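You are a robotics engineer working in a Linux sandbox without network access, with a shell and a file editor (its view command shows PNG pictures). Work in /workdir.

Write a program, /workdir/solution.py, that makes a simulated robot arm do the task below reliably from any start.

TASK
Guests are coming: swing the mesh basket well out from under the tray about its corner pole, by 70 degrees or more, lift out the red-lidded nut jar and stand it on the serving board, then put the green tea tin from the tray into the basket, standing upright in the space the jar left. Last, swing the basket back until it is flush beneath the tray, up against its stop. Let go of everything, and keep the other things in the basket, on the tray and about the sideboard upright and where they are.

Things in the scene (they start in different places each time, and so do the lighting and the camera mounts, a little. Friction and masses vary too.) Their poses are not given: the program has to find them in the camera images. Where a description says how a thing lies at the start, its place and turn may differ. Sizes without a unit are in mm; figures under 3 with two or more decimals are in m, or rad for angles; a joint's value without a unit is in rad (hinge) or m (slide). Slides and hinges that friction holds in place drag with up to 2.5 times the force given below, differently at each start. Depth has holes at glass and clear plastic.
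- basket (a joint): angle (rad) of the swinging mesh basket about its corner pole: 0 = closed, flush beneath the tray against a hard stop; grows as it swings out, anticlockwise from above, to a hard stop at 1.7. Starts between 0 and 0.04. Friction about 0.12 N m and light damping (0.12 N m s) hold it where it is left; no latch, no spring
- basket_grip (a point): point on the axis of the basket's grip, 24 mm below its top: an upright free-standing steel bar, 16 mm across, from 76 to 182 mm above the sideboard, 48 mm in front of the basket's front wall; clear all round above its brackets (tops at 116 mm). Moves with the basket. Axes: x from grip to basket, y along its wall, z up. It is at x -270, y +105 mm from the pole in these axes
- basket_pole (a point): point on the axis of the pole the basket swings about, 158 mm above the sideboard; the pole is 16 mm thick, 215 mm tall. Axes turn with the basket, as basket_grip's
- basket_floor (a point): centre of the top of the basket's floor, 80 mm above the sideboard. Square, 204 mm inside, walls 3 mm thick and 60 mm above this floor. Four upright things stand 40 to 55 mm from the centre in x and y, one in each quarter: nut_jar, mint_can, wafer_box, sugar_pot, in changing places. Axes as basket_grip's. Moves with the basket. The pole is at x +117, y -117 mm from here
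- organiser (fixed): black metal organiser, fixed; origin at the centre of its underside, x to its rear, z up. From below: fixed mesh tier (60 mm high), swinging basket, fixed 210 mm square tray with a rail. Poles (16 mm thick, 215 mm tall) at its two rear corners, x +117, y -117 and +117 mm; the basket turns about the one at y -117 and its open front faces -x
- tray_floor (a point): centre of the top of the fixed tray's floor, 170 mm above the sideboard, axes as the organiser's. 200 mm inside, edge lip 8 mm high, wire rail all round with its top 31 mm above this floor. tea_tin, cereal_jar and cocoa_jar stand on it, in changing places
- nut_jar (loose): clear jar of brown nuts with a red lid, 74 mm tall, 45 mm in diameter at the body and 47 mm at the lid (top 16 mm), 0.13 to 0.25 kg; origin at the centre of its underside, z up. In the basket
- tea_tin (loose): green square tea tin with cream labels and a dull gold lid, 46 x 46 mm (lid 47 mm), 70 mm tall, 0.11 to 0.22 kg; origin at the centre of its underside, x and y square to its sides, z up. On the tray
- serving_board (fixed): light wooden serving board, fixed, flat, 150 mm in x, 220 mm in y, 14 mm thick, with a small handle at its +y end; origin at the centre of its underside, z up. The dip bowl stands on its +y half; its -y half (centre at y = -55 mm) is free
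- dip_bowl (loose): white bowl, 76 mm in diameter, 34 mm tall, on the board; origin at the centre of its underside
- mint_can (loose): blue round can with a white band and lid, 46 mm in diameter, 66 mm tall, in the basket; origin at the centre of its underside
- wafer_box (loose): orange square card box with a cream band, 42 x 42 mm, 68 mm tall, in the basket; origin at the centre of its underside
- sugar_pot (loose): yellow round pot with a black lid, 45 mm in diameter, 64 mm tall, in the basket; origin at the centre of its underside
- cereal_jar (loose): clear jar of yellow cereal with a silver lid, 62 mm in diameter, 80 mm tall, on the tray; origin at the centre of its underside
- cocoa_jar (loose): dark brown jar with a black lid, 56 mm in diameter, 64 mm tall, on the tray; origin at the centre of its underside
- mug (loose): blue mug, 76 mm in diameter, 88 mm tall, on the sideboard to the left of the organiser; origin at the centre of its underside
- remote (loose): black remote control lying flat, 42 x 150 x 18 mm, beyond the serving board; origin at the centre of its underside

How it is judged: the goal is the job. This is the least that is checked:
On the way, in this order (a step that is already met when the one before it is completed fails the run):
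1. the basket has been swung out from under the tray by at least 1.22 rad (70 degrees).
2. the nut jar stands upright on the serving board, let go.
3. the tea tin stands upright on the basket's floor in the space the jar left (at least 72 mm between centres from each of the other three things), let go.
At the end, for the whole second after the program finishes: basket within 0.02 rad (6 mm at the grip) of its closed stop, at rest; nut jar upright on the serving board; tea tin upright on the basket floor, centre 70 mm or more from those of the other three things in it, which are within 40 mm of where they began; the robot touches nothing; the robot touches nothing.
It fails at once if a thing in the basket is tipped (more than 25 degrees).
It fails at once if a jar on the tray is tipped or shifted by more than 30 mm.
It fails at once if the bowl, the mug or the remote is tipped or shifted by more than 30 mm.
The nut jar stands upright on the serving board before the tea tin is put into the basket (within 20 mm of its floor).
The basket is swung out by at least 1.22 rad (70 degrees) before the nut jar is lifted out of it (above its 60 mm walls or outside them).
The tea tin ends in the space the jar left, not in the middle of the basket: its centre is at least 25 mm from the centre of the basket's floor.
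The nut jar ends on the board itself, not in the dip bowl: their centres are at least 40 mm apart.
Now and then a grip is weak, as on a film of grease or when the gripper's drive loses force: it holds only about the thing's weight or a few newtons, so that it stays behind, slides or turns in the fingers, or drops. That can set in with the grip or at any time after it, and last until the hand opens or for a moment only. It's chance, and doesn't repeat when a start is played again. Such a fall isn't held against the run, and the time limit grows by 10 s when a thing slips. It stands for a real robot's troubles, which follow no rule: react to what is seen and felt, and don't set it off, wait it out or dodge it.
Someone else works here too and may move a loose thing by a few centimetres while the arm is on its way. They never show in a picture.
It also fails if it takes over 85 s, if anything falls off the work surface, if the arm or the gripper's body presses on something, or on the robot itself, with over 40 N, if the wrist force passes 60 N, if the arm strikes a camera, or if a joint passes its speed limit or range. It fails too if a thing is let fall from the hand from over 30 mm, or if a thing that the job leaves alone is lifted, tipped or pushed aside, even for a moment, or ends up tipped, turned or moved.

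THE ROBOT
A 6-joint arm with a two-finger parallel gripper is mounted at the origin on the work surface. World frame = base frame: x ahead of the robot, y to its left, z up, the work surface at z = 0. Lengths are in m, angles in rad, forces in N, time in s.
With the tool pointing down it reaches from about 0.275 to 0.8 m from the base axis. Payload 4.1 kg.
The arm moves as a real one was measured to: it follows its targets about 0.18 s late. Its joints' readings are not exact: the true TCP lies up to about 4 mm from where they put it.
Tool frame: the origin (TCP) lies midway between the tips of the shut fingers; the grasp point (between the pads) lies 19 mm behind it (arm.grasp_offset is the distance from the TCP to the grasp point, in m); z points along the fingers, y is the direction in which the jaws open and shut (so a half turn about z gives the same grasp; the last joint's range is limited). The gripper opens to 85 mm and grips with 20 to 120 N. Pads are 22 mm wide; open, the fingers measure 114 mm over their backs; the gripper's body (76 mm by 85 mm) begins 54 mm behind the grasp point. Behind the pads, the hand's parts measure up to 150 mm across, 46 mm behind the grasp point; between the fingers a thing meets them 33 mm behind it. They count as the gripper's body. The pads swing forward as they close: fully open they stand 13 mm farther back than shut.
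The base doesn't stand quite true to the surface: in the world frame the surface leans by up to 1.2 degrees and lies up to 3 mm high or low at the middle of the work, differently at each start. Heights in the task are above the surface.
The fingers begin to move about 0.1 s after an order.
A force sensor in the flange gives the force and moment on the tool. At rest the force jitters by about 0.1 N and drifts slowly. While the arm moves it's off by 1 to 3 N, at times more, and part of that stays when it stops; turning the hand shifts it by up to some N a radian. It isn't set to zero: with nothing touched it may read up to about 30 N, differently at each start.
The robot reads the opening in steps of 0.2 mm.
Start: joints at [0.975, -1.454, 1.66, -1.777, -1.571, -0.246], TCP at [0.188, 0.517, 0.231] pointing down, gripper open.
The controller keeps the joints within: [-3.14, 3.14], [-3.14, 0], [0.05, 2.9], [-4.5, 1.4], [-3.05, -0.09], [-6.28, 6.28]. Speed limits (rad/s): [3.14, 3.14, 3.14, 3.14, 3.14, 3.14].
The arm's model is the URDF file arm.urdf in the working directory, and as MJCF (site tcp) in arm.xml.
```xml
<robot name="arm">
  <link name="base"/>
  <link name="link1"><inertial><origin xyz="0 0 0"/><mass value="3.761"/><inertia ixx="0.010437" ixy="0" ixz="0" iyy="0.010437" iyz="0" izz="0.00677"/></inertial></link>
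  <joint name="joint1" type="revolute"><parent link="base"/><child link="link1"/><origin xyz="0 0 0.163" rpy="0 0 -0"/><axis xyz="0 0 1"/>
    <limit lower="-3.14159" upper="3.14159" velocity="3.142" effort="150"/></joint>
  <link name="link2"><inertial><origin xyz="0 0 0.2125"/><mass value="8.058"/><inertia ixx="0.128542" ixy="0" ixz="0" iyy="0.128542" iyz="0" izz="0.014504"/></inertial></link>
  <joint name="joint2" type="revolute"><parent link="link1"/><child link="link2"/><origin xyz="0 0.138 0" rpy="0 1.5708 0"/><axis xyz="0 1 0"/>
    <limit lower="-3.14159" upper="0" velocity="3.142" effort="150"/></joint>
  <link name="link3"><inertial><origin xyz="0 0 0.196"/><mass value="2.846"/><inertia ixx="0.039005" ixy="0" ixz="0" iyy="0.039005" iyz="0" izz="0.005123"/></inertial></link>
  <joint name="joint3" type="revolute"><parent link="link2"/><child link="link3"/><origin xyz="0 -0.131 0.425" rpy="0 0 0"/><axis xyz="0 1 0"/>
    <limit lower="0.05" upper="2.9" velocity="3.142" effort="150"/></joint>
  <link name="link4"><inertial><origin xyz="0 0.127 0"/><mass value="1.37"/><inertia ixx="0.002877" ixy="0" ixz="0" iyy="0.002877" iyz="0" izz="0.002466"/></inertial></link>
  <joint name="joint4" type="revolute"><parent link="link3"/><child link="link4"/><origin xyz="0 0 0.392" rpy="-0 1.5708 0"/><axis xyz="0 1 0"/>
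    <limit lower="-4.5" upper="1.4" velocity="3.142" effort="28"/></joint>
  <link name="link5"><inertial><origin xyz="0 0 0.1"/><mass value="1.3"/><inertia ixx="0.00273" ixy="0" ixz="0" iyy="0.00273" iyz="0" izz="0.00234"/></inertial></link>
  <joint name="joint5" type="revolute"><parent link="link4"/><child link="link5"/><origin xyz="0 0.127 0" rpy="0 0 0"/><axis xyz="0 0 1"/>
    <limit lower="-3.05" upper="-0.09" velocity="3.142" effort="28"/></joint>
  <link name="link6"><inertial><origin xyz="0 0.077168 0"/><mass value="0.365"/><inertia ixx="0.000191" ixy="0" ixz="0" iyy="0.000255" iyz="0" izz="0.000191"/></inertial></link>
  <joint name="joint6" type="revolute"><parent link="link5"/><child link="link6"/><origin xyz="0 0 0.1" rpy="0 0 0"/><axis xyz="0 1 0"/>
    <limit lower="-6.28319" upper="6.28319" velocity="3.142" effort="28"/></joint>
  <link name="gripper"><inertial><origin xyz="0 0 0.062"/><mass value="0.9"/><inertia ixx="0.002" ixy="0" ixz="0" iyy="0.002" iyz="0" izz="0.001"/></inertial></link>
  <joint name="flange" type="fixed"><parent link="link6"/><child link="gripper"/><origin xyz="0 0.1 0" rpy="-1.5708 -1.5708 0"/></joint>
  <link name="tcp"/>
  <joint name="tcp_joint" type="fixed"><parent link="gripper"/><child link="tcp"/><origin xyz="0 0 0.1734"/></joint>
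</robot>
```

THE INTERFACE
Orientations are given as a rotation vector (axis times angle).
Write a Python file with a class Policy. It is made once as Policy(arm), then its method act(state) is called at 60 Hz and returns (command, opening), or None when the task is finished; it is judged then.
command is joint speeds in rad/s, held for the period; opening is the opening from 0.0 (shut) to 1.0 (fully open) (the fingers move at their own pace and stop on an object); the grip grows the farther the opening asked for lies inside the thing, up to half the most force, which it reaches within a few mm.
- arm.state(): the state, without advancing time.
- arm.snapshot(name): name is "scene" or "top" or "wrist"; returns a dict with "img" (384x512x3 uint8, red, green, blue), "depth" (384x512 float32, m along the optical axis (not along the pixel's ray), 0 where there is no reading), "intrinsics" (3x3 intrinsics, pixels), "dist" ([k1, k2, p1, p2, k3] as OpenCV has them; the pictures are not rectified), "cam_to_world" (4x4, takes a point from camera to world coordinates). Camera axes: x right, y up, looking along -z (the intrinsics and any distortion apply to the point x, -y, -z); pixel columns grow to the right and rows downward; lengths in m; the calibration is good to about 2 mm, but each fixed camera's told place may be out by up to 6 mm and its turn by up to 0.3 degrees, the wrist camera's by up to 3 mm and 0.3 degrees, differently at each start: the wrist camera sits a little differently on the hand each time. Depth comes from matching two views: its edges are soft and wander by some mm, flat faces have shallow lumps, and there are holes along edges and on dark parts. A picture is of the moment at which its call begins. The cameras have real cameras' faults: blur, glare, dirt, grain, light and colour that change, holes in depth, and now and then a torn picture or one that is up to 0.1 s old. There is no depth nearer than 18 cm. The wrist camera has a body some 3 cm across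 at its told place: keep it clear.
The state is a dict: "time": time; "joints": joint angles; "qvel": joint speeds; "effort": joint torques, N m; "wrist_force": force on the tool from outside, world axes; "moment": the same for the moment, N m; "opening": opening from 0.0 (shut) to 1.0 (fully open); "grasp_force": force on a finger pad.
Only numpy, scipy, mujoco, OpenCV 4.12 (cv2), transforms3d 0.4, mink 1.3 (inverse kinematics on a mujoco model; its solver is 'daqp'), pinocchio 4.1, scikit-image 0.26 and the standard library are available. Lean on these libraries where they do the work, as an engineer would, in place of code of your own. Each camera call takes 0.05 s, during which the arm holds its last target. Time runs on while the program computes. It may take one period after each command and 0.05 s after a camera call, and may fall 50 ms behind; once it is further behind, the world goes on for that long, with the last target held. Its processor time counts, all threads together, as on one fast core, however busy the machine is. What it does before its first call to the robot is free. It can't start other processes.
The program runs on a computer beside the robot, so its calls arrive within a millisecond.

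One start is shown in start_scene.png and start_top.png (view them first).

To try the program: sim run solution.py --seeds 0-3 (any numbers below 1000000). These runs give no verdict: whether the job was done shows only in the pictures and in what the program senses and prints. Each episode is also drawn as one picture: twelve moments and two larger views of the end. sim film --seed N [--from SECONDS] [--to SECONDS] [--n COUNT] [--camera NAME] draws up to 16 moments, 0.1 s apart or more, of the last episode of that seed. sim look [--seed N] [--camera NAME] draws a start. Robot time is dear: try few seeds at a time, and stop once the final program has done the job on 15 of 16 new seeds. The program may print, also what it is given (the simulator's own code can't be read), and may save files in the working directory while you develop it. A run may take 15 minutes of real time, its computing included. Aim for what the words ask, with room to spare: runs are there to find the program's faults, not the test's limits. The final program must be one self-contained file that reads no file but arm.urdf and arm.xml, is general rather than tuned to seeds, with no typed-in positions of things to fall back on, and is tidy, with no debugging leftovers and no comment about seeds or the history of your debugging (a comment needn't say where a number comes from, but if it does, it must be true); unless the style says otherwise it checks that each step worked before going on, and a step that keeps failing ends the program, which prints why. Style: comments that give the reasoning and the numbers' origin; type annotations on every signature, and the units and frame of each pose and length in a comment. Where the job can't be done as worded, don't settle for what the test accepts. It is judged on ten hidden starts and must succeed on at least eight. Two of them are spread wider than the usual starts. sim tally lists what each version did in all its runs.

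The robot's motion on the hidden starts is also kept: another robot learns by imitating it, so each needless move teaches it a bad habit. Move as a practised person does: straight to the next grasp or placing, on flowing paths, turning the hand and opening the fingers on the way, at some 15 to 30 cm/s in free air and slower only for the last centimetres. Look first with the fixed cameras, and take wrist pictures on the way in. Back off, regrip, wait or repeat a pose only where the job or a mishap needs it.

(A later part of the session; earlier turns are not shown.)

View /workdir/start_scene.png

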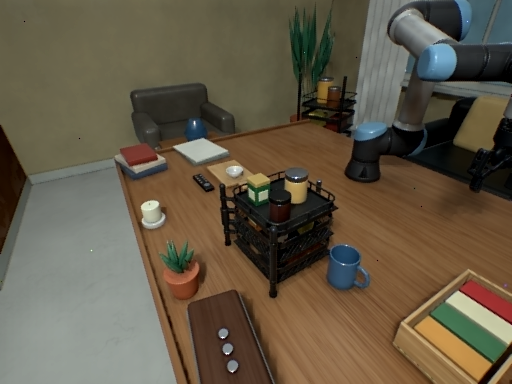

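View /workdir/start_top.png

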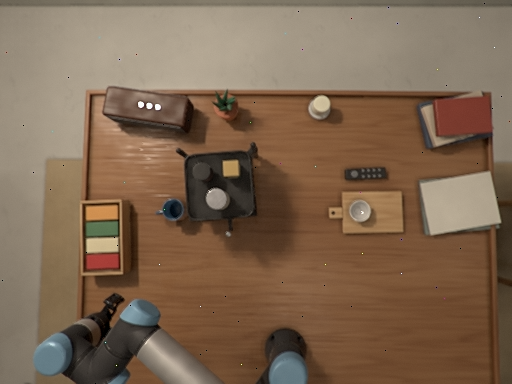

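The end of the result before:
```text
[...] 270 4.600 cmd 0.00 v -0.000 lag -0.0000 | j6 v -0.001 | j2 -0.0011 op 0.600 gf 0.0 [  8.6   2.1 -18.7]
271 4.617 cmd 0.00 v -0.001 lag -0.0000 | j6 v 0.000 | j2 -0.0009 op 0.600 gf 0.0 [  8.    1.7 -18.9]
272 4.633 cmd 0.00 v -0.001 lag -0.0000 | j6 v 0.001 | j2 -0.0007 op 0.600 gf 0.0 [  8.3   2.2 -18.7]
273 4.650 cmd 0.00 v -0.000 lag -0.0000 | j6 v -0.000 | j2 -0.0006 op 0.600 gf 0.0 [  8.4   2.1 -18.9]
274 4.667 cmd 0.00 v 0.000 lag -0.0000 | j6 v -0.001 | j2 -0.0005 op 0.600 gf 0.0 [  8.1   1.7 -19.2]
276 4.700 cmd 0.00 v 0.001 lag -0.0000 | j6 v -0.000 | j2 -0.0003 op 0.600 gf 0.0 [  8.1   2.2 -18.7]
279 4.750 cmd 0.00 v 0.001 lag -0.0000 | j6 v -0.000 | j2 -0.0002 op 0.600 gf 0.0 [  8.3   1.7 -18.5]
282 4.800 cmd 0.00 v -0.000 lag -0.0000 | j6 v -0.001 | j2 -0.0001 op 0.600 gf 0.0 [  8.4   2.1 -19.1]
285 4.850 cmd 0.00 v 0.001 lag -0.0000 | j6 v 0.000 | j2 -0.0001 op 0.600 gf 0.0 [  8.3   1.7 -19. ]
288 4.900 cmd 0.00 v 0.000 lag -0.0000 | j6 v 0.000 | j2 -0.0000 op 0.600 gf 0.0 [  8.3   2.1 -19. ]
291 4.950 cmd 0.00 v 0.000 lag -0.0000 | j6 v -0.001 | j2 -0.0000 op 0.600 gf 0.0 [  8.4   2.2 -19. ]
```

```bash
cd /workdir; mkdir -p src; cat > src/a_head.py <<'E'
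"""Swing the basket out, move the nut jar to the board and the tea tin into the basket, swing it shut.

Units are m, rad, N and s throughout. Two frames are used:
  world  the robot's base frame;
  table  the world frame leaned and shifted so that z = 0 is the sideboard's top.
A position is in the table frame unless its comment says otherwise. A hand pose is
(x, y, z, heading, pitch): the TCP, the direction of the tool's x axis (the wrist camera's side)
about the table's z, and the lean about the jaws' axis (0 = fingers straight down).

The job is written as generators that yield one command per control period.
"""
from __future__ import annotations

from collections import deque
from dataclasses import dataclass, replace
from typing import Any, Callable, Generator, Optional, Sequence

import cv2
import mink
import mujoco
import numpy as np
from scipy.optimize import least_squares
from scipy.spatial.transform import Rotation

cv2.setNumThreads(1)  # the processor time of all threads is charged, so more of them gain nothing

Array = np.ndarray
Command = tuple[Array, float]  # joint speeds (rad/s), opening (0 shut to 1 open)
Steps = Generator[Command, None, Any]

# The scene, from the task's description (m). Heights are above the sideboard.
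POLE_IN_ORGANISER = np.array([0.117, -0.117])  # the hinge pole, organiser axes
GRIP_FROM_POLE = np.array([-0.270, 0.105])  # basket axes
FLOOR_FROM_POLE = np.array([-0.117, 0.117])  # centre of the basket's floor, basket axes
GRIP_RADIUS = float(np.linalg.norm(GRIP_FROM_POLE))  # of the arc that the grip runs on
GRIP_TOP, BAR_WIDTH, POLE_TOP = 0.182, 0.016, 0.215
BASKET_FLOOR, BASKET_RIM, BASKET_HALF = 0.080, 0.140, 0.102
TRAY_FLOOR, TRAY_RAIL, TRAY_HALF = 0.170, 0.201, 0.105
BOARD_TOP, BOARD_HALF = 0.014, np.array([0.075, 0.110])
BOWL_RADIUS, BOWL_TOP = 0.038, 0.048
LID_WIDTH = 0.047  # of both the nut jar and the tea tin

# The robot, from its description.
PERIOD, SHUTTER = 1 / 60, 0.05  # s: one command, one camera call
STROKE = 0.085  # m between the open pads


class Failure(Exception):
    """A step kept failing; the message says which and why."""


def turn(angle: float) -> Array:
    """The 2 x 2 matrix of an anticlockwise turn by `angle` (rad)."""
    return np.array([[np.cos(angle), -np.sin(angle)], [np.sin(angle), np.cos(angle)]])


def direction(angle: float) -> Array:
    """The level unit vector (x, y) at `angle` (rad) from the x axis."""
    return np.array([np.cos(angle), np.sin(angle)])


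def bearing(vector: Array) -> float:
    """The angle (rad) of a vector's (x, y) part from the x axis."""
    return float(np.arctan2(vector[1], vector[0]))


def wrap(angle: float, period: float = 2 * np.pi) -> float:
    """`angle` (rad) brought to within half a `period` of zero."""
    return (angle + period / 2) % period - period / 2


def length(vector: Array) -> float:
    return float(np.linalg.norm(vector))


E
cat > src/b_see.py <<'E'
# ---------------------------------------------------------------- seeing

@dataclass
class View:
    """One picture with a 3-D point for each pixel."""
    points: Array  # rows x columns x 3, m, table frame; NaN where there is no depth
    colour: Array  # rows x columns x 3, red, green, blue
    eye: Array  # 4 x 4, camera to table
    rays: Array  # rows x columns x 3, camera frame, scaled to 1 m of depth

    @property
    def height(self) -> Array:
        return self.points[..., 2]

    def near(self, xy: Array, radius: float) -> Array:
        """Mask of the pixels whose points lie within `radius` (m) of the upright line at `xy`."""
        return (self.points[..., 0] - xy[0]) ** 2 + (self.points[..., 1] - xy[1]) ** 2 < radius ** 2


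def pixel_rays(shot: dict) -> Array:
    """Each pixel's undistorted ray in the camera frame (x right, y up, looking along -z)."""
    rows, columns = shot["depth"].shape
    pixels = np.mgrid[:columns, :rows].T.reshape(-1, 1, 2).astype(np.float32)
    flat = cv2.undistortPoints(pixels, np.asarray(shot["intrinsics"]), np.asarray(shot["dist"], float))
    flat = flat.reshape(rows, columns, 2)
    return np.dstack([flat[..., 0], -flat[..., 1], -np.ones((rows, columns), np.float32)])


def make_view(shot: dict, rays: Array, table: Array) -> View:
    """Lift a snapshot into the table frame; `table` is 4 x 4, table to world."""
    eye = np.linalg.inv(table) @ shot["cam_to_world"]
    depth = np.where(shot["depth"] > 0, shot["depth"], np.nan).astype(np.float32)
    return View(cv2.transform(rays * depth[..., None], eye[:3]), shot["img"], eye, rays)


def merge_shots(shots: Sequence[dict]) -> dict:
    """The pixelwise median of three snapshots of a still scene: less grain, and no torn picture."""
    def median(key: str) -> Array:
        a, b, c = (shot[key] for shot in shots)
        return np.maximum(np.minimum(a, b), np.minimum(np.maximum(a, b), c))
    return {**shots[0], "img": median("img"), "depth": median("depth")}


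def fit_table(world_view: View) -> Array:
    """The table frame (4 x 4, table to world) from a view whose points are in the world frame."""
    points = world_view.points[::3, ::3].reshape(-1, 3).astype(float)
    # A lean of 1.2 degrees and the camera's error keep the surface within 3 cm of z = 0 in reach.
    points = points[(np.abs(points[:, 2]) < 0.03) & (np.hypot(points[:, 0], points[:, 1]) < 0.9)]
    if len(points) < 500:
        raise Failure("the sideboard's top is not in the picture")
    basis = np.c_[points[:, :2], np.ones(len(points))]
    inliers = np.ones(len(points), bool)
    for band in (0.015, 0.010, 0.007, 0.005, 0.005, 0.005):  # m; narrowing sheds the flat things on it
        plane = np.linalg.lstsq(basis[inliers], points[inliers, 2], rcond=None)[0]
        inliers = np.abs(basis @ plane - points[:, 2]) < band
    table = np.eye(4)
    table[:3, :3] = Rotation.from_rotvec([plane[1], -plane[0], 0.0]).as_matrix()
    table[2, 3] = plane[2]
    return table


def regions(mask: Array, least: int, trim: int = 1) -> list[Array]:
    """Masks of the connected parts of `mask` with at least `least` pixels, largest first.

    Pinholes are filled, and whatever is thinner than `trim` pixels is cut off beforehand.
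    """
    mask = cv2.morphologyEx(mask.astype(np.uint8), cv2.MORPH_CLOSE, np.ones((2, 2), np.uint8))
    mask = cv2.morphologyEx(mask, cv2.MORPH_OPEN, cv2.getStructuringElement(cv2.MORPH_ELLIPSE, (trim, trim)))
    _, labels, stats, _ = cv2.connectedComponentsWithStats(mask, connectivity=4)
    areas = stats[1:, cv2.CC_STAT_AREA]
    return [labels == i + 1 for i in np.argsort(-areas)[:12] if areas[i] >= least]


@dataclass
class Organiser:
    pole: Array  # (x, y) of the hinge pole, m
    yaw: float  # rad, of the organiser's x axis (towards its rear)

    @property
    def centre(self) -> Array:
        return self.pole - turn(self.yaw) @ POLE_IN_ORGANISER

    def on_basket(self, from_pole: Array, angle: float) -> Array:
        """(x, y) of a point given from the pole in basket axes, with the basket out by `angle`."""
        return self.pole + turn(self.yaw + angle) @ from_pole

    def angle_of(self, grip: Array) -> float:
        """How far out (rad) the basket is when its grip is at (x, y) `grip`."""
        return wrap(bearing(grip[:2] - self.pole) - bearing(GRIP_FROM_POLE) - self.yaw)


def find_bar(view: View, guess: Array, top: float, reach: float) -> Optional[Array]:
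    """(x, y, z) of the top of an upright 16 mm bar about `top` high, within `reach` of `guess`."""
    points = view.points[view.near(guess, reach) & (np.abs(view.height - top) < 0.02)]
    if len(points) < 4:
        return None
    summit = np.percentile(points[:, 2], 85)
    cap = points[points[:, 2] > summit - 0.008]
    cap = cap[np.linalg.norm(cap[:, :2] - np.median(cap[:, :2], axis=0), axis=1) < 0.012]
    if len(cap) < 3:
        return None
    low, high = np.percentile(cap[:, :2], [10, 90], axis=0)
    return np.r_[(low + high) / 2, summit]


def find_organiser(view: View) -> tuple[Organiser, float]:
    """The organiser and its basket's angle (rad), from above, with the basket nearly shut."""
    for part in regions((view.height > TRAY_FLOOR - 0.015) & (view.height < 0.265), 1500, trim=9):
        points = view.points[part & (view.height > TRAY_FLOOR - 0.015)]
        centre, sides, degrees = cv2.minAreaRect(points[:, :2])
        flat_share = np.mean(np.abs(points[:, 2] - TRAY_FLOOR) < 0.01)
        if np.abs(np.array(sides) - 2 * TRAY_HALF).max() < 0.025 and flat_share > 0.3:
            break
    else:
        raise Failure("the organiser's tray is not in the top picture")
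    centre = np.array(centre)

    # The square leaves four turns open; only one has poles at two corners and the grip opposite.
    corners = np.array([POLE_IN_ORGANISER, POLE_IN_ORGANISER * [1, -1]])
    for yaw in np.radians(degrees) + np.pi / 2 * np.arange(4):
        grip = find_bar(view, centre + turn(yaw) @ (POLE_IN_ORGANISER + GRIP_FROM_POLE), GRIP_TOP - 0.005, 0.03)
        poles = [find_bar(view, centre + turn(yaw) @ corner, POLE_TOP, 0.018) for corner in corners]
        if grip is not None and any(pole is not None for pole in poles):
            break
    else:
        raise Failure("the basket's grip or the organiser's poles are not in the top picture")

    def misfit(guess: Array) -> Array:
        """Errors (m) of a guess (pole x, pole y, yaw, basket angle) against all that was seen."""
        model = Organiser(guess[:2], guess[2])
        errors = [model.centre - centre, model.on_basket(GRIP_FROM_POLE, guess[3]) - grip[:2],
                  [TRAY_HALF * (guess[2] - yaw)]]
        errors += [model.centre + turn(model.yaw) @ corner - pole[:2]
                   for corner, pole in zip(corners, poles) if pole is not None]
        return np.concatenate(errors)

    fit = least_squares(misfit, np.r_[centre + turn(yaw) @ POLE_IN_ORGANISER, yaw, 0.02],
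                        loss="soft_l1", f_scale=0.002).x
    return Organiser(fit[:2], wrap(fit[2])), float(fit[3])


@dataclass
class Board:
    centre: Array  # (x, y), m
    yaw: float  # rad, of its x axis; its +y half carries the bowl


def find_board(view: View) -> tuple[Board, Array]:
    """The serving board and the (x, y) of its bowl, by sliding the board's outline over a height map."""
    cell, cells = 0.005, 360  # the map covers 0.9 m to each side of the base
    points = view.points[(np.abs(view.points[..., :2]) < cell * (cells / 2 - 1)).all(axis=2)]
    index = np.rint(points[:, :2] / cell + cells / 2).astype(int) @ [1, cells]
    total, count = (cv2.blur(np.bincount(index, weights, cells ** 2).reshape(cells, cells).astype(np.float32), (2, 2))
                    for weights in (points[:, 2], None))
    height = np.where(count > 0, total / np.maximum(count, 1e-6), -1.0)
    # Inside the outline the board and its bowl count; in a band around it, the bare sideboard.
    slab = (np.abs(height - BOARD_TOP) < 0.005) + 0.5 * ((height >= BOARD_TOP + 0.005) & (height < BOWL_TOP + 0.01))
    layers = np.dstack([slab, np.abs(height) < 0.006]).astype(np.float32)
    inner = np.rint(2 * BOARD_HALF / cell).astype(int) | 1
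    outer = inner + 6

    best = (-np.inf, np.zeros(2), 0.0)
    for degrees in range(-90, 90, 4):
        spin = cv2.getRotationMatrix2D((cells / 2, cells / 2), degrees, 1.0)
        turned = cv2.warpAffine(layers, spin, (cells, cells))
        inside, around = (cv2.boxFilter(turned, -1, tuple(size.tolist()), normalize=False) for size in (inner, outer))
        score = inside[..., 0] / inner.prod() + (around - inside)[..., 1] / (outer.prod() - inner.prod())
        _, peak, _, place = cv2.minMaxLoc(score)
        if peak > best[0]:
            best = (peak, turn(np.radians(degrees)) @ (np.array(place) - cells / 2 - 0.5) * cell, np.radians(degrees))
    peak, centre, yaw = best
    if peak < 1.2:  # a perfect match scores 2
        raise Failure("the serving board is not in the top picture")
    bowl = find_bowl(view, Board(centre, yaw))
    if bowl is None:
        raise Failure("the dip bowl is not on what looks like the serving board")
    bowl_on_plus_y = (turn(-yaw) @ (bowl - centre))[1] > 0
    return Board(centre, yaw if bowl_on_plus_y else wrap(yaw + np.pi)), bowl


def find_bowl(view: View, board: Board) -> Optional[Array]:
    """(x, y) of the bowl's centre from its rim, or None if the whole rim is not in sight."""
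    rim = view.points[view.near(board.centre, 0.14) & (np.abs(view.height - BOWL_TOP + 0.004) < 0.011)]
    rim = rim[(np.abs((rim[:, :2] - board.centre) @ turn(board.yaw)) < BOARD_HALF + 0.005).all(axis=1)]
    if len(rim) < 30:
        return None
    low, high = np.percentile(rim[:, :2], [3, 97], axis=0)
    return (low + high) / 2 if np.abs(high - low - 2 * BOWL_RADIUS).max() < 0.015 else None


E
cat src/a_head.py src/b_see.py > dev/p.py; cat > dev/t1.py <<'E'
from p import *
import glob,pickle,time
np.set_printoptions(precision=4,suppress=True,linewidth=150)
for f in sorted(glob.glob('data/start_*')):
    d=pickle.load(open(f,'rb'));t=time.process_time()
    s=merge_shots(d['top']);r=pixel_rays(s);T=fit_table(make_view(s,r,np.eye(4)));v=make_view(s,r,T)
    t1=time.process_time()
    o,a=find_organiser(v);t2=time.process_time();b,bowl=find_board(v);t3=time.process_time()
    print(o,o.centre,round(a,3),b,turn(-b.yaw)@(bowl-b.centre),np.array([t1-t,t2-t1,t3-t2]))
    for c in ([.117,-.117],[.117,.117]):
        p=find_bar(v,o.centre+turn(o.yaw)@c,.215,.018);print('   ',turn(-o.yaw)@(p[:2]-o.centre),p[2],end='')
    p=find_bar(v,o.on_basket(GRIP_FROM_POLE,a),.177,.03);print(length(p[:2]-o.pole),p[2])
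    for part in regions((v.height>.22)&(v.height<.27)&v.near(o.centre,.125),60,3):
        P=v.points[part];P=P[P[:,2]>.22];print('      ',turn(-o.yaw)@(P[:,:2].mean(0)-o.centre),np.median(P[:,2]),np.median(v.colour[part],0),np.array(cv2.minAreaRect(P[:,:2])[1]),wrap(cv2.minAreaRect(P[:,:2])[2]-np.degrees(o.yaw),90))
E
OMP_NUM_THREADS=1 python dev/t1.py
```

```text
Traceback (most recent call last):
  File "/workdir/dev/t1.py", line 8, in <module>
    o,a=find_organiser(v);t2=time.process_time();b,bowl=find_board(v);t3=time.process_time()
        ~~~~~~~~~~~~~~^^^
  File "/workdir/dev/p.py", line 185, in find_organiser
    centre, sides, degrees = cv2.minAreaRect(points[:, :2])
                             ~~~~~~~~~~~~~~~^^^^^^^^^^^^^^^
cv2.error: OpenCV(4.12.0) /io/opencv/modules/imgproc/src/convhull.cpp:143: error: (-215:Assertion failed) total >= 0 && (depth == CV_32F || depth == CV_32S) in function 'convexHull'
```

```bash
cd /workdir; cat > dev/t0.py <<'E'
from p import *
import glob,pickle,time
d=pickle.load(open(sorted(glob.glob('data/start_*'))[0],'rb'))
s=merge_shots(d['top']);r=pixel_rays(s);T=fit_table(make_view(s,r,np.eye(4)));v=make_view(s,r,T)
print(r.dtype,v.points.dtype,v.points.shape,s['depth'].dtype,T)
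for part in regions((v.height > TRAY_FLOOR - 0.015) & (v.height < 0.265), 1500, trim=9):
    p=v.points[part & (v.height > TRAY_FLOOR - 0.015)];print(p.shape,p.dtype,p.flags)
    print(cv2.minAreaRect(np.ascontiguousarray(p[:,:2])))
E
python dev/t0.py
```

```text
float32 float32 (384, 512, 3) float32 [[ 9.99985630e-01 -3.82390340e-05 -5.36074477e-03  0.00000000e+00]
 [-3.82390340e-05  9.99898242e-01 -1.42654856e-02  0.00000000e+00]
 [ 5.36074477e-03  1.42654856e-02  9.99883872e-01  3.49680880e-03]
 [ 0.00000000e+00  0.00000000e+00  0.00000000e+00  1.00000000e+00]]
(4089, 3) float32   C_CONTIGUOUS : True
  F_CONTIGUOUS : False
  OWNDATA : True
  WRITEABLE : True
  ALIGNED : True
  WRITEBACKIFCOPY : False

((0.6118099689483643, 0.2485874593257904), (0.21229813992977142, 0.21180061995983124), 83.20825958251953)
```

```bash
cd /workdir; sed -i 's/cv2.minAreaRect(points\[:, :2\])/cv2.minAreaRect(points[:, :2].copy())/' src/b_see.py; sed -i 's/minAreaRect(P\[:,:2\])/minAreaRect(P[:,:2].copy())/g' dev/t1.py; cat src/a_head.py src/b_see.py > dev/p.py; OMP_NUM_THREADS=1 python dev/t1.py
```

```text
Organiser(pole=array([0.7127, 0.1182]), yaw=np.float64(-0.12305525169610831)) [0.6109 0.2487] 0.021 Board(centre=array([ 0.5213, -0.3309]), yaw=np.float64(-0.03490658503988659)) [0.0097 0.0557] [0.0266 0.0159 0.1163]
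    [ 0.1144 -0.1147] 0.21377062797546387    [0.1168 0.1158] 0.214505940675735470.2883936817032788 0.17794683575630188
       [0.0436 0.0449] 0.24834874 [160.  152.5 138. ] [0.0571 0.0564] -37.420770722152696
       [-0.0453 -0.0023] 0.23384354 [62. 59. 49.] [0.0455 0.0492] 7.489751679180159
       [ 0.0427 -0.048 ] 0.238787 [179.  144.5  85. ] [0.0426 0.0442] -0.5033932502288678
Organiser(pole=array([0.6376, 0.1261]), yaw=np.float64(0.02649795794076404)) [0.5176 0.24  ] -0.006 Board(centre=array([ 0.4907, -0.2261]), yaw=np.float64(-0.17453292519943295)) [0.008  0.0573] [0.0209 0.0088 0.1146]
    [ 0.1158 -0.1155] 0.21414239704608917    [0.1174 0.1163] 0.211788699030876160.2866125005818353 0.1794031709432602
       [0.0421 0.045 ] 0.24946135 [197. 195. 188.] [0.0589 0.0552] -1.6966040292560933
       [ 0.0437 -0.0478] 0.23387314 [71. 69. 65.] [0.0489 0.0492] 0.7506747087657502
       [-0.0479  0.0016] 0.23937863 [209. 176. 115.] [0.0373 0.0476] -0.15280415208935239
Organiser(pole=array([0.7155, 0.0756]), yaw=np.float64(-0.1431751215459478)) [0.6164 0.2081] 0.026 Board(centre=array([ 0.3682, -0.3479]), yaw=np.float64(-0.10471975511965978)) [-0.0006  0.055 ] [0.0205 0.0125 0.1206]
    [ 0.1156 -0.1138] 0.2165735960006714    [0.1169 0.1155] 0.213998153805732730.2890967015100903 0.18186429142951965
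       [-0.0454  0.0005] 0.24965614 [181. 176. 171.] [0.0558 0.0598] 43.828837550591714
       [ 0.0451 -0.0467] 0.23362191 [88. 87. 87.] [0.0483 0.0478] 9.375009811829813
       [0.0434 0.0432] 0.23891132 [197. 167. 113.] [0.0419 0.0453] 26.000970042657144
Organiser(pole=array([0.6735, 0.1309]), yaw=np.float64(0.135130532189625)) [0.5418 0.2311] 0.01 Board(centre=array([ 0.3584, -0.3052]), yaw=np.float64(0.03490658503988659)) [0.0006 0.0592] [0.0203 0.0081 0.0965]
    [ 0.1155 -0.1128] 0.2149265557527542    [0.1167 0.1154] 0.21276682615280150.2875596329647695 0.17925326526165009
       [ 0.0412 -0.0474] 0.24966218 [194. 198. 187.] [0.055  0.0537] -12.96765942196285
       [0.0414 0.0434] 0.23295736 [85.  85.  82.5] [0.0473 0.0496] 36.602901033359416
       [-0.0442  0.0017] 0.23919341 [213. 181. 121.] [0.0418 0.0453] 2.6363664187964275
Organiser(pole=array([0.6778, 0.1123]), yaw=np.float64(-0.06625695117011787)) [0.5688 0.2368] -0.009 Board(centre=array([ 0.4367, -0.3179]), yaw=np.float64(-0.03490658503988659)) [0.0038 0.0541] [0.0218 0.0127 0.1064]
    [ 0.1153 -0.1155] 0.2159949392080307    [0.1165 0.1159] 0.212534040212631230.28780081984487954 0.1807517260313034
       [0.0434 0.0437] 0.24916527 [233. 236. 240.] [0.0578 0.0577] -30.77176094270216
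       [-0.0451  0.0014] 0.23344554 [87. 88. 91.] [0.0464 0.0507] 44.20204734587206
       [ 0.0429 -0.0402] 0.23894423 [232. 213. 155.] [0.0431 0.0425] 9.3544864633037
Organiser(pole=array([ 0.7089, -0.0083]), yaw=np.float64(-0.1234346247647693)) [0.6072 0.1222] 0.02 Board(centre=array([ 0.4548, -0.3369]), yaw=np.float64(-0.10471975511965978)) [0.0046 0.0575] [0.0203 0.012  0.1052]
    [ 0.1156 -0.1135] 0.21440096199512482    [0.1167 0.1161] 0.214192628860473630.288997715587123 0.1819770485162735
       [ 0.0445 -0.0486] 0.24996632 [170. 156. 143.] [0.0544 0.0594] -8.41927121545163
       [0.0425 0.0449] 0.24010481 [183. 147.  88.] [0.0443 0.046 ] -3.73525021935788
       [-0.047  -0.0012] 0.23382333 [61. 56. 48.] [0.0459 0.0465] 6.08695437048587
```

```bash
cd /workdir; cat > src/b2_things.py <<'E'
@dataclass(frozen=True)
class Kind:
    name: str
    height: float  # m
    square: bool


NUT_JAR, TEA_TIN = Kind("nut jar", 0.074, False), Kind("tea tin", 0.070, True)


@dataclass
class Top:
    """The flat top of an upright thing."""
    centre: Array  # (x, y, z), m
    sides: Array  # m, of the smallest rectangle around it
    yaw: float  # rad, of that rectangle
    colour: Array  # red, green, blue, 0 to 255


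def find_tops(view: View, area: Array, low: float, high: float) -> list[Top]:
    """The lid-sized flat tops between heights `low` and `high` (m) among the pixels of `area`."""
    mask = area & (view.height > low) & (view.height < high)
    if not mask.any():
        return []
    column, row, columns, rows = cv2.boundingRect(mask.astype(np.uint8))
    crop = np.s_[row:row + rows, column:column + columns]
    mask, points, colour = mask[crop], view.points[crop], view.colour[crop]
    pixel = (view.eye[2, 3] - (low + high) / 2) * float(view.rays[192, 257, 0] - view.rays[192, 256, 0])  # m
    tops = []
    for part in regions(mask, int((0.025 / pixel) ** 2), trim=int(0.014 / pixel) | 1):
        level = np.percentile(points[part & mask][:, 2], 60)
        face = part & mask & (np.abs(points[..., 2] - level) < 0.006)
        centre, sides, degrees = cv2.minAreaRect(points[face][:, :2].copy())
        if 0.025 < min(sides) and max(sides) < 0.075:
            tops.append(Top(np.r_[centre, level], np.array(sides), np.radians(degrees), np.median(colour[face], axis=0)))
    return tops


def likeness(top: Top, kind: Kind) -> float:
    """How well a top's colour fits the kind's lid; above 0 is a possible match."""
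    red, green, blue = top.colour / (top.colour.max() + 1e-6)
    if kind is NUT_JAR:
        return float(red - green - 0.3 - (green - blue))
    return float(min(red, green) - blue - 0.1)


E
cat > src/c_move.py <<'E'
# ---------------------------------------------------------------- moving

CRUISE, SWING, DESCENT, CREEP = 0.28, 0.20, 0.11, 0.012  # m/s
ACCELERATION = 0.9  # m/s^2
# Path length counts 0.14 m for a radian of the hand's turn, which holds it to 2 rad/s at CRUISE.
POSE_SCALE = np.array([1.0, 1.0, 1.0, 0.14, 0.14])


@dataclass
class Route:
    """A densely sampled path of hand poses with the fastest speed at each."""
    poses: Array  # n x 5
    along: Array  # n, m of path from the start
    speeds: Array  # n, m/s

    @classmethod
    def sampled(cls, poses: Array, limits: Array) -> Route:
        """Through `poses`, within `limits` (m/s) and slowing in time for bends and for the end."""
        keep = np.r_[True, np.linalg.norm(np.diff(poses * POSE_SCALE, axis=0), axis=1) > 1e-7]
        poses, speeds = poses[keep], limits[keep]
        strides = np.diff(poses * POSE_SCALE, axis=0)
        gaps = np.linalg.norm(strides, axis=1)
        bend = np.linalg.norm(np.diff(strides / gaps[:, None], axis=0), axis=1) * 2 / (gaps[1:] + gaps[:-1])
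        speeds[1:-1] = np.minimum(speeds[1:-1], np.sqrt(1.5 * ACCELERATION / (bend + 1e-9)))
        speeds[-1] = 0.0
        along = np.r_[0.0, np.cumsum(gaps)]
        braking = speeds ** 2 + 2 * ACCELERATION * along
        return cls(poses, along, np.sqrt(np.maximum(np.minimum.accumulate(braking[::-1])[::-1] - 2 * ACCELERATION * along, 0)))

    @classmethod
    def line(cls, start: Array, end: Array, speed: float) -> Route:
        return cls.sampled(np.linspace(start, end, 40), np.full(40, speed))

    def at(self, along: float) -> Array:
        return np.array([np.interp(along, self.along, column) for column in self.poses.T])


def at_height(pose: Array, z: float) -> Array:
    return np.r_[pose[:2], z, pose[3:]]


def arch(start: Array, end: Array, leave: float, enter: float) -> tuple[Array, Array, Array]:
    """Poses straight up to height `leave`, over in one curve, and straight down from height `enter`."""
    first, last = at_height(start, leave), at_height(end, enter)
    span = length((last - first) * POSE_SCALE)
    rise = min(0.035, span / 3)  # m that each corner's control point stands above the straight part
    corners = at_height(first, leave + rise * (leave > start[2])), at_height(last, enter + rise)
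    cut = min(0.5, 0.12 / max(span, 1e-6))  # each bend takes up to 12 cm of the way across
    inner = corners[0] + cut * (corners[1] - corners[0]), corners[1] + cut * (corners[0] - corners[1])
    t = np.linspace(0, 1, 25)[:, None]
    bends = [(1 - t) ** 2 * a + 2 * t * (1 - t) * b + t ** 2 * c
             for a, b, c in ((first, corners[0], inner[0]), (inner[1], corners[1], last))]
    return np.linspace(start, first, 15), np.vstack([bends[0], np.linspace(*inner, 20), bends[1]]), np.linspace(last, end, 80)


def hand_boxes(gap: float, load: Optional[Kind]) -> Array:
    """The hand as boxes open to the top, for pads `gap` (m) apart and a thing in them, if any.

    Rows: centre along the heading, centre along the jaws, the two half sizes, underside above the TCP (m).
    The sizes are the robot's described ones, with two steps between the pads and the widest part.
    """
    back = gap / 2 + 0.0145
    boxes = [(0, 0, 0.011, back, 0.002), (0, 0, 0.014, back + 0.008, 0.029), (0, 0, 0.018, back + 0.016, 0.044),
             (0, 0, 0.020, 0.075, 0.059), (0, 0, 0.038, 0.043, 0.073), (0.052, 0, 0.052, 0.030, 0.122)]
    if load is not None:
        boxes.append((0, 0, LID_WIDTH / 2, LID_WIDTH / 2, GRASP_DEPTH - load.height))
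    return np.array(boxes, float)


GRASP_DEPTH = 0.038  # m from a thing's top down to the TCP; the palm (52 mm up) stays 14 mm clear


def clearance(poses: Array, boxes: Array, posts: Array) -> float:
    """The least distance (m) from the hand, upright at any of `poses`, to `posts` (x, y, radius, top)."""
    x, y = (posts[:, i] - poses[:, i, None] for i in (0, 1))
    cos, sin = np.cos(poses[:, 3, None]), np.sin(poses[:, 3, None])
    forward = np.abs((cos * x + sin * y)[..., None] - boxes[:, 0]) - boxes[:, 2]
    across = np.abs((cos * y - sin * x)[..., None] - boxes[:, 1]) - boxes[:, 3]
    beside = np.hypot(np.maximum(forward, 0), np.maximum(across, 0)) - posts[:, 2, None]
    above = (poses[:, 2, None] - posts[:, 3])[..., None] + boxes[:, 4]
    return float(np.where(above > 0, np.hypot(np.maximum(beside, 0), above), beside).min())


def fence(centre: Array, yaw: float, half: float, top: float) -> Array:
    """A square wall as a row of thin posts (x, y, radius, top)."""
    side = np.c_[np.linspace(-half, half, 13)[1:], np.full(12, half)]
    outline = np.vstack([side @ turn(yaw + k * np.pi / 2).T for k in range(4)]) + centre
    return np.c_[outline, np.full(48, 0.002), np.full(48, top)]


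class Robot:
    """Follows routes in the table frame, and takes pictures on the way without a jolt."""

    def __init__(self, arm: Any) -> None:
        self.model = mujoco.MjModel.from_xml_path("arm.xml")
        self.reading = mink.Configuration(self.model)
        self.solution = mink.Configuration(self.model)
        self.task = mink.FrameTask("tcp", "site", position_cost=1.0, orientation_cost=0.3)
        self.arm = arm
        self.rays: dict[str, Array] = {}
        self.table = np.eye(4)  # table to world
        self.forces: deque[Array] = deque(maxlen=24)  # N, table axes, the last 0.4 s
        self.sense(arm.state())
        self.target = np.array(self.state["joints"], float)  # rad, the sum of all speeds commanded
        self.solution.update(self.target)
        self.gap = STROKE  # m, the opening asked for
        self.pose = np.zeros(5)  # the hand pose asked for
        self.owed = 0.0  # s of motion to make up after a picture
        self.slack = np.zeros(6)

    def start(self, table: Array) -> None:
        """Adopt the table frame. The hand's slight lean against it fades during the first move."""
        self.table = table
        self.pose = self.actual()
        self.slack = self.target - self.solve(self.pose, 5)
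        self.halt()

    def sense(self, state: dict) -> None:
        self.state = state
        self.forces.append(self.table[:3, :3].T @ state["wrist_force"])

    @property
    def time(self) -> float:
        return self.state["time"]

    @property
    def width(self) -> float:
        """m between the pads."""
        return self.state["opening"] * STROKE

    def force(self, periods: int = 3) -> Array:
        """The mean wrist force (N, table axes, not zeroed) over the last `periods`."""
        return np.mean(list(self.forces)[-periods:], axis=0)

    def jolt(self) -> Array:
        """How the force has changed (N) against a quarter second ago, which cancels the sensor's drift."""
        return self.force(2) - np.mean(list(self.forces)[:14], axis=0)

    def actual(self) -> Array:
        """The hand pose that the joints read."""
        self.reading.update(np.array(self.state["joints"], float))
        tool = np.linalg.inv(self.table) @ self.reading.get_transform_frame_to_world("tcp", "site").as_matrix()
        heading = self.pose[3] + wrap(bearing(tool[:, 1]) + np.pi / 2 - self.pose[3])
        return np.r_[tool[:3, 3], heading, self.pose[4]]

    def solve(self, pose: Array, rounds: int) -> Array:
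        """Joint angles (rad) for a hand pose, iterating from the last solution."""
        tool = np.eye(4)
        tool[:3, :3] = Rotation.from_euler("ZYX", [pose[3], pose[4], np.pi]).as_matrix()
        tool[:3, 3] = pose[:3]
        self.task.set_target(mink.SE3.from_matrix(self.table @ tool))
        for _ in range(rounds):
            self.solution.integrate_inplace(mink.solve_ik(self.solution, [self.task], 1.0, "daqp", 1e-6), 1.0)
        return self.solution.q.copy()

    def go(self, route: Route) -> None:
        """Set out along `route`, which begins at the pose asked for now."""
        self.route, self.along, self.speed = route, 0.0, 0.0
        self.hold = 0.0  # m short of the route's end at which to wait
        # A correction to the route: the one wanted, the part made so far, and its rate.
        self.aim, self.shift, self.shift_rate = np.zeros(5), np.zeros(5), np.zeros(5)

    def halt(self) -> None:
        """Stop where the hand is now, taking back the lead that the target has on it."""
        self.pose = self.actual()
        self.go(Route(self.pose[None], np.zeros(1), np.zeros(1)))

    def rebase(self, offset: Array) -> None:
        """Move the table frame's origin by `offset` (x, y, z) without moving the hand."""
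        self.table = self.table.copy()
        self.table[:3, 3] += self.table[:3, :3] @ offset
        for vector in (self.pose, self.aim, self.shift):
            vector[:3] -= offset

    @property
    def left(self) -> float:
        """m of the route still to go."""
        return float(self.route.along[-1] - self.along)

    @property
    def off_aim(self) -> float:
        """m of the correction still to make."""
        return length((self.aim - self.shift) * POSE_SCALE)

    def step(self, extra: float = 0.0) -> Steps:
        """One control period, covering `extra` seconds of motion more."""
        span, self.owed = PERIOD + extra + self.owed, 0.0
        for dt in np.full(3, span / 3):
            free = max(self.left - self.hold, 0.0)
            allowed = min(np.sqrt(np.interp(self.along, self.route.along, self.route.speeds ** 2)), np.sqrt(2 * ACCELERATION * free))
            self.speed = float(np.clip(allowed, self.speed - 2 * ACCELERATION * dt, self.speed + ACCELERATION * dt))
            self.along = min(self.along + self.speed * dt, self.route.along[-1])
            self.shift_rate += (144 * (self.aim - self.shift) - 24 * self.shift_rate) * dt  # critically damped, 12 rad/s
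            self.shift += self.shift_rate * dt
        self.pose = self.route.at(self.along) + self.shift
        self.slack *= 0.95
        speeds = (self.solve(self.pose, 2) + self.slack - self.target) / PERIOD
        speeds /= max(1.0, np.abs(speeds).max() / 3.0)  # rad/s; what is cut off follows next period
        self.target += speeds * PERIOD
        yield speeds, self.gap / STROKE

    def run(self, left: float = 0.0, stop: Optional[Callable[[], bool]] = None) -> Steps:
        """Follow the route until `left` (m) of it remains. Returns True if `stop` ended it sooner."""
        while self.left > left + 1e-4:
            yield from self.step()
            if stop is not None and stop():
                return True
        return False

    def wait(self, seconds: float, stop: Optional[Callable[[], bool]] = None) -> Steps:
        """Carry on for `seconds`. Returns True if `stop` ended it sooner."""
        for _ in range(round(seconds / PERIOD)):
            yield from self.step()
            if stop is not None and stop():
                return True
        return False

    def view_of(self, camera: str, shot: dict) -> View:
        if camera not in self.rays:
            self.rays[camera] = pixel_rays(shot)
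        return make_view(shot, self.rays[camera], self.table)

    def look(self, camera: str) -> Steps:
        """Return a View. The target stands still during the call, so it leads before and catches up after."""
        yield from self.step(SHUTTER / 2)
        self.owed = SHUTTER / 2
        return self.view_of(camera, self.arm.snapshot(camera))


E
cat > src/d_job.py <<'E'
# ---------------------------------------------------------------- the job
OPEN_ANGLE = 1.58
BAR_GAP, THING_GAP = 0.050, 0.070


class Job:
    def __init__(self, arm):
        self.robot = Robot(arm)
        self.tray_things, self.basket_things = [], []

    def posts(self, without=None):
        o = self.organiser
        floor = o.on_basket(FLOOR_FROM_POLE, self.angle)
        posts = [np.r_[o.centre + turn(o.yaw) @ (POLE_IN_ORGANISER * [1, s]), 0.010, POLE_TOP] for s in (1, -1)]
        posts.append(np.r_[o.on_basket(GRIP_FROM_POLE, self.angle), BAR_WIDTH / 2, GRIP_TOP])
        posts.append(np.r_[self.bowl, BOWL_RADIUS, BOWL_TOP])
        posts += [np.r_[t.centre[:2], 0.031, t.centre[2]] for t in self.tray_things]
        posts += [np.r_[t.centre[:2], 0.027, t.centre[2]] for t in self.basket_things]
        posts = np.array(posts)
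        if without is not None:
            posts = posts[np.linalg.norm(posts[:, :2] - without[:2], axis=1) > 0.02]
        return np.vstack([posts, fence(o.centre, o.yaw, TRAY_HALF, TRAY_RAIL), fence(floor, o.yaw + self.angle, BASKET_HALF + 0.002, BASKET_RIM)])

    def plan(self, goal, enter, gap, load=None, creep=0.0):
        start, boxes, posts = self.robot.pose, hand_boxes(gap, load), self.posts()
        leave = start[2]
        wanted = 0.02
        while clearance(at_height(start, leave)[None], boxes, posts) < 0.012 or (load and leave < start[2] + 0.02):
            leave += 0.005
        for ceiling in np.arange(min(leave, enter), 0.4, 0.01):
            up, over, down = arch(start, goal, max(leave, ceiling), max(enter, ceiling))
            if clearance(over[4:-4:2], boxes, posts) > 0.012 and clearance(over[14:-14:2], boxes, posts) > wanted:
                break
        slow = np.where(down[:, 2] > enter + 1e-6, CRUISE, DESCENT)
        if creep:
            slow[down[:, 2] < goal[2] + creep] = CREEP
        return Route.sampled(np.vstack([up, over, down]), np.r_[np.full(len(up), 0.2), np.full(len(over), CRUISE), slow])

    def choose(self, position, headings, gap, load=None):
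        boxes, posts = hand_boxes(gap, load), self.posts(position)
        now = self.robot.pose[3]
        def merit(h):
            return min(clearance(np.r_[position, h, 0][None], boxes, posts), 0.02) - 0.004 * abs(h - now)
        options = [now + wrap(h - now) for h in headings]
        best = max((h for h in options if abs(h - bearing(position) - 1.5) < 4.0), key=merit)
        print('heading', np.degrees(best), 'clear', clearance(np.r_[position, best, 0][None], boxes, posts))
        return np.r_[position, best, 0.0]

    def reach(self, goal, depth, gap, locate):
        r = self.robot
        r.go(self.plan(goal, goal[2] + depth + 0.03, gap))
        yield from r.run(max(r.left - 0.06, 0.2))
        r.gap = gap
        for left in (0.10, 0.065, 0.035, 0.015):
            yield from r.run(depth + left)
            view = yield from r.look("wrist")
            seen = locate(view, goal + r.aim)
            print('look', round(r.time, 2), left, r.actual() - goal, None if seen is None else (seen - goal) * 1000)
            if seen is not None and left > 0.03 and left < 0.09:
                r.aim = seen - goal
        yield from r.run()

    def grasp_bar(self):
        r, o = self.robot, self.organiser
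        heading = r.pose[3] + wrap(o.yaw + self.angle + np.pi - r.pose[3])
        goal = np.r_[o.on_basket(GRIP_FROM_POLE, self.angle), GRIP_TOP - 0.038, heading, 0]
        def locate(view, guess):
            bar = find_bar(view, guess[:2], GRIP_TOP, 0.028)
            return None if bar is None else np.r_[bar[:2], bar[2] - 0.038, guess[3:]]
        yield from self.reach(goal, 0.038, BAR_GAP, locate)
        r.rebase(r.aim[:3].copy())
        r.gap = BAR_WIDTH - 0.003
        yield from r.wait(0.8, lambda: r.state["grasp_force"] > 8)
        print('bar', r.time, r.width, r.state["grasp_force"])

    def swing(self, to, creep_from=None):
        r, o = self.robot, self.organiser
        angles = np.linspace(0, to - self.angle, 300)
        poses = np.array([np.r_[o.pole + turn(a) @ (r.pose[:2] - o.pole), r.pose[2], r.pose[3] + a, 0] for a in angles])
        limits = np.full(300, SWING)
        if creep_from is not None:
            limits[angles + self.angle < creep_from] = CREEP
        r.go(Route.sampled(poses, limits))
        def stop():
            tangent = direction(bearing(r.pose[:2] - o.pole) + np.pi / 2)
            return creep_from is not None and r.speed < 0.02 and o.angle_of(r.actual()) < creep_from and r.jolt()[:2] @ tangent > 4
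        if (yield from r.run(0, stop)):
            r.halt()
        yield from r.wait(0.15)
        self.angle = o.angle_of(r.actual())
        print('swung', r.time, self.angle, r.width, r.state["grasp_force"])

    def pick(self, kind, top):
        r = self.robot
        headings = top.yaw + np.arange(4) * np.pi / 2 if kind.square else np.radians(np.arange(0, 360, 10))
        goal = self.choose(top.centre - [0, 0, GRASP_DEPTH], headings, THING_GAP)
        def locate(view, guess):
            z = guess[2] + GRASP_DEPTH
            tops = [t for t in find_tops(view, view.near(guess[:2], 0.08), z - 0.009, z + 0.012) if likeness(t, kind) > 0]
            if not tops:
                return None
            t = max(tops, key=lambda t: likeness(t, kind))
            print('   ', t)
            return np.r_[t.centre - [0, 0, GRASP_DEPTH], guess[3] + kind.square * wrap(t.yaw - guess[3], np.pi / 2), 0]
        yield from self.reach(goal, GRASP_DEPTH, THING_GAP, locate)
        r.gap = LID_WIDTH - 0.010
        yield from r.wait(0.8, lambda: r.state["grasp_force"] > 25)
        yield from r.look("wrist")
        print('picked', r.time, r.width, r.state["grasp_force"])

    def place(self, kind, spot, headings):
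        r = self.robot
        goal = self.choose(spot + [0, 0, kind.height - GRASP_DEPTH - 0.008], headings, 0.064, kind)
        r.go(self.plan(goal, goal[2] + 0.04, LID_WIDTH, kind, creep=0.012))
        total = r.left
        for left in (total - 0.04, total / 2, 0.06):
            yield from r.run(left)
            yield from r.look("wrist")
        hit = yield from r.run(0, lambda: r.jolt()[2] > (3.0 if r.left < 0.011 else 8))
        print('placed', hit, r.time, r.actual()[2] - goal[2] - 0.008, r.width, r.state["grasp_force"])
        r.halt()
        r.gap = 0.064
        yield from r.wait(0.6, lambda: r.width > 0.056)

    def run(self):
        r = self.robot
        shot = merge_shots([r.arm.snapshot("top") for _ in range(3)])
        r.start(fit_table(r.view_of("top", shot)))
        view = r.view_of("top", shot)
        o, self.angle = find_organiser(view)
        self.organiser = o
        self.board, self.bowl = find_board(view)
        self.tray_things = find_tops(view, view.near(o.centre, 0.125), 0.218, 0.27)
        print(o, self.angle, self.board, *self.tray_things, sep='\n')
        start = self.angle
        yield from self.grasp_bar()
        yield from self.swing(OPEN_ANGLE)
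        r.gap = BAR_GAP
        view = yield from r.look("top")
        floor = o.on_basket(FLOOR_FROM_POLE, self.angle)
        local = (view.points[..., :2] - floor) @ turn(o.yaw + self.angle)
        self.basket_things = find_tops(view, (np.abs(local) < 0.094).all(axis=2), 0.128, 0.17)
        print(*self.basket_things, sep='\n')
        yield from r.wait(0.6, lambda: r.width > 0.03)
        jar = max(self.basket_things, key=lambda t: likeness(t, NUT_JAR))
        yield from self.pick(NUT_JAR, jar)
        self.basket_things = [t for t in self.basket_things if t is not jar]
        yield from self.place(NUT_JAR, np.r_[self.board.centre + turn(self.board.yaw) @ [0, -0.055], BOARD_TOP], np.radians(np.arange(0, 360, 10)))
        self.basket_things.append(Top(r.pose[:3] + [0, 0, GRASP_DEPTH], None, 0, None))
        tin = max(self.tray_things, key=lambda t: likeness(t, TEA_TIN))
        yield from self.pick(TEA_TIN, tin)
        self.tray_things = [t for t in self.tray_things if t is not tin]
        frame = turn(o.yaw + self.angle)
        spot = floor + frame @ (np.sign((jar.centre[:2] - floor) @ frame) * 0.048)
        yield from self.place(TEA_TIN, np.r_[spot, BASKET_FLOOR], np.radians(np.arange(0, 360, 10)))
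        self.basket_things.append(Top(r.pose[:3] + [0, 0, GRASP_DEPTH], None, 0, None))
        yield from self.grasp_bar()
        yield from self.swing(-0.04, 0.03)
        r.gap = BAR_GAP
        yield from r.wait(0.6, lambda: r.width > 0.03)
        r.go(Route.line(r.pose, r.pose + [0, 0, 0.09, 0, 0], 0.2))
        yield from r.run()
        yield from r.wait(0.2)
        yield from r.look("wrist")


class Policy:
    def __init__(self, arm: Any) -> None:
        self.job = Job(arm)
        self.steps = self.job.run()

    def act(self, state: dict) -> Optional[Command]:
        self.job.robot.sense(state)
        try:
            return next(self.steps, None)
        except Failure as failure:
            print(f"Stopped: {failure}")
            return None
E
cat > dev/wrap.py <<'E'


import pickle as _pk, time as _tm, os as _os, traceback as _tb
np.set_printoptions(precision=4,suppress=True,linewidth=170)
_Inner=Policy
class _Spy:
    def __init__(s,arm,owner): s.arm=arm;s.owner=owner;s.shots=[]
    def __getattr__(s,k): return getattr(s.arm,k)
    def snapshot(s,n):
        x=s.arm.snapshot(n); r=s.owner.p.job.robot
        s.shots.append((n,r.state,r.table.copy(),x)); return x
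class Policy:
    def __init__(s,arm):
        s.spy=_Spy(arm,s); s.p=_Inner(s.spy); s.log=[]
    def act(s,state):
        try: c=s.p.act(state)
        except Exception: print(_tb.format_exc()); c=None
        if c is None:
            fn='/workdir/data/run_%d.pkl'%(_tm.time_ns()//1000%10**10); print('LOG',fn)
            _pk.dump((s.log,s.spy.shots),open(fn,'wb')); return None
        r=s.p.job.robot
        s.log.append((state,c,r.pose.copy(),r.table))
        return c
E
cat > build.sh <<'E'
cd /workdir; cat src/*.py > solution.py; cp solution.py dev/p.py; cat solution.py dev/wrap.py > dev_run.py
E
mv src/b2_things.py src/bb_things.py; ls src; LC_ALL=C bash build.sh; grep -n "^class\|^def" solution.py | head -30; sim run dev_run.py --seeds 0
```

```text
a_head.py
b_see.py
bb_things.py
c_move.py
d_job.py
48:class Failure(Exception):
52:def turn(angle: float) -> Array:
57:def direction(angle: float) -> Array:
62:def bearing(vector: Array) -> float:
67:def wrap(angle: float, period: float = 2 * np.pi) -> float:
72:def length(vector: Array) -> float:
79:class View:
95:def pixel_rays(shot: dict) -> Array:
104:def make_view(shot: dict, rays: Array, table: Array) -> View:
111:def merge_shots(shots: Sequence[dict]) -> dict:
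119:def fit_table(world_view: View) -> Array:
137:def regions(mask: Array, least: int, trim: int = 1) -> list[Array]:
150:class Organiser:
167:def find_bar(view: View, guess: Array, top: float, reach: float) -> Optional[Array]:
181:def find_organiser(view: View) -> tuple[Organiser, float]:
218:class Board:
223:def find_board(view: View) -> tuple[Board, Array]:
256:def find_bowl(view: View, board: Board) -> Optional[Array]:
267:class Kind:
277:class Top:
285:def find_tops(view: View, area: Array, low: float, high: float) -> list[Top]:
304:def likeness(top: Top, kind: Kind) -> float:
321:class Route:
349:def at_height(pose: Array, z: float) -> Array:
353:def arch(start: Array, end: Array, leave: float, enter: float) -> tuple[Array, Array, Array]:
367:def hand_boxes(gap: float, load: Optional[Kind]) -> Array:
384:def clearance(poses: Array, boxes: Array, posts: Array) -> float:
395:def fence(centre: Array, yaw: float, half: float, top: float) -> Array:
402:class Robot:
546:class Job:
seed 0: ran (28.44 s, 0.16 s of it while the program computed)
  peaks (forces smoothed over 0.04 s; joint_speed as a share of its limit): {'wrist_N': 49.75, 'joint_speed': 0.5}
  printed:
    Organiser(pole=array([0.7149, 0.0754]), yaw=np.float64(-0.14649059177056145))
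    0.029273108556709098
    Board(centre=array([ 0.3682, -0.3479]), yaw=np.float64(-0.10471975511965978))
    Top(centre=array([0.5726, 0.2154, 0.2505]), sides=array([0.0568, 0.0549]), yaw=np.float64(0.5749934570000568), colour=array([183., 179., 173.]))
    Top(centre=array([0.6547, 0.1567, 0.2341]), sides=array([0.0457, 0.048 ]), yaw=np.float64(1.5246629198636719), colour=array([88., 88., 88.]))
    Top(centre=array([0.6664, 0.2469, 0.2402]), sides=array([0.0419, 0.0418]), yaw=np.float64(0.23973844376396236), colour=array([199., 168., 113.]))
    look 1.96 0.1 [-0.0539  0.0624  0.0971 -0.3624  0.    ] [-3.1092  4.6096  2.8591  0.      0.    ]
    look 2.08 0.065 [-0.0361  0.042   0.0963 -0.244   0.    ] [-4.4288  3.9497  2.8428  0.      0.    ]
    look 2.23 0.035 [-0.0145  0.0174  0.0887 -0.0998  0.    ] [-5.1082  1.5796  2.9838  0.      0.    ]
    look 2.39 0.015 [-0.0047  0.005   0.0716 -0.021   0.    ] [-5.6207  1.408   2.7533  0.      0.    ]
    bar 3.2583 0.014875 44.35759663581848
    swung 6.1083 1.570491157691551 0.014631147540983607 60.84340453147888
    Top(centre=array([0.6383, 0.0173, 0.1492]), sides=array([0.0346, 0.0391]), yaw=np.float64(0.760416647108069), colour=array([202.,  74.,  71.]))
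    Top(centre=array([ 0.5343, -0.0627,  0.1451]), sides=array([0.0363, 0.0322]), yaw=np.float64(1.5652212653689248), colour=array([208., 129.,  77.]))
    Top(centre=array([0.5449, 0.0293, 0.1427]), sides=array([0.0326, 0.0324]), yaw=np.float64(1.5636622508667923), colour=array([218. , 214. , 203.5]))
    Top(centre=array([ 0.6236, -0.0736,  0.1418]), sides=array([0.0335, 0.0355]), yaw=np.float64(1.1490714523753989), colour=array([62., 60., 56.]))
    heading 310.0 clear 0.005348487887017969
    look 7.46 0.1 [-0.0259 -0.0802  0.1081 -0.3424  0.    ] None
    look 7.59 0.065 [-0.0158 -0.0498  0.1029 -0.2125  0.    ] None
    look 7.72 0.035 [-0.0067 -0.022   0.092  -0.0936  0.    ] None
    look 7.91 0.015 [-0.001  -0.0035  0.0693 -0.0157  0.    ] None
    picked 8.7083 0.045356557377049175 59.7726009786129
    heading 260.0 clear 0.04829242960996822
    placed True 12.8083 -0.0037781046255963985 0.045356557377049175 61.75655297935009
    heading 283.7360010147095 clear 0.0020936927327414173
    look 15.91 0.1 [-0.0408 -0.0894  0.079  -0.0566  0.    ] None
    look 16.02 0.065 [-0.0271 -0.0602  0.0844 -0.038   0.    ] None
    look 16.19 0.035 [-0.0095 -0.0222  0.084  -0.0138  0.    ] None
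    look 16.36 0.015 [-0.0018 -0.0042  0.0691 -0.0023  0.    ] None
    picked 17.175 0.04608811475409836 60.80706489374279
    heading 310.0 clear 0.005379721948132865
    placed True 19.7917 0.00097769853457131 0.04608811475409836 62.41139452871721
    look 21.11 0.1 [0.0278 0.0811 0.0816 0.3552 0.    ] [4.0924 1.5082 0.6644 0.     0.    ]
    look 21.23 0.065 [0.0189 0.0545 0.0861 0.2393 0.    ] [ 3.2842 -1.0911  1.5782  0.      0.    ]
    look 21.39 0.035 [0.0075 0.0199 0.0846 0.0887 0.    ] [ 2.7564 -1.1899  1.4122  0.      0.    ]
    look 21.56 0.015 [0.0032 0.0031 0.0702 0.0175 0.    ] [ 2.3386 -1.2657  1.3443  0.      0.    ]
    bar 22.425 0.014875 44.64494168758392
    swung 25.9583 0.004793541169552995 0.014631147540983607 60.782745480537415
    LOG /workdir/data/run_7548419877.pkl
seed 0 drawn, picture: /workdir/pics/film_8_0.png
1 run
```

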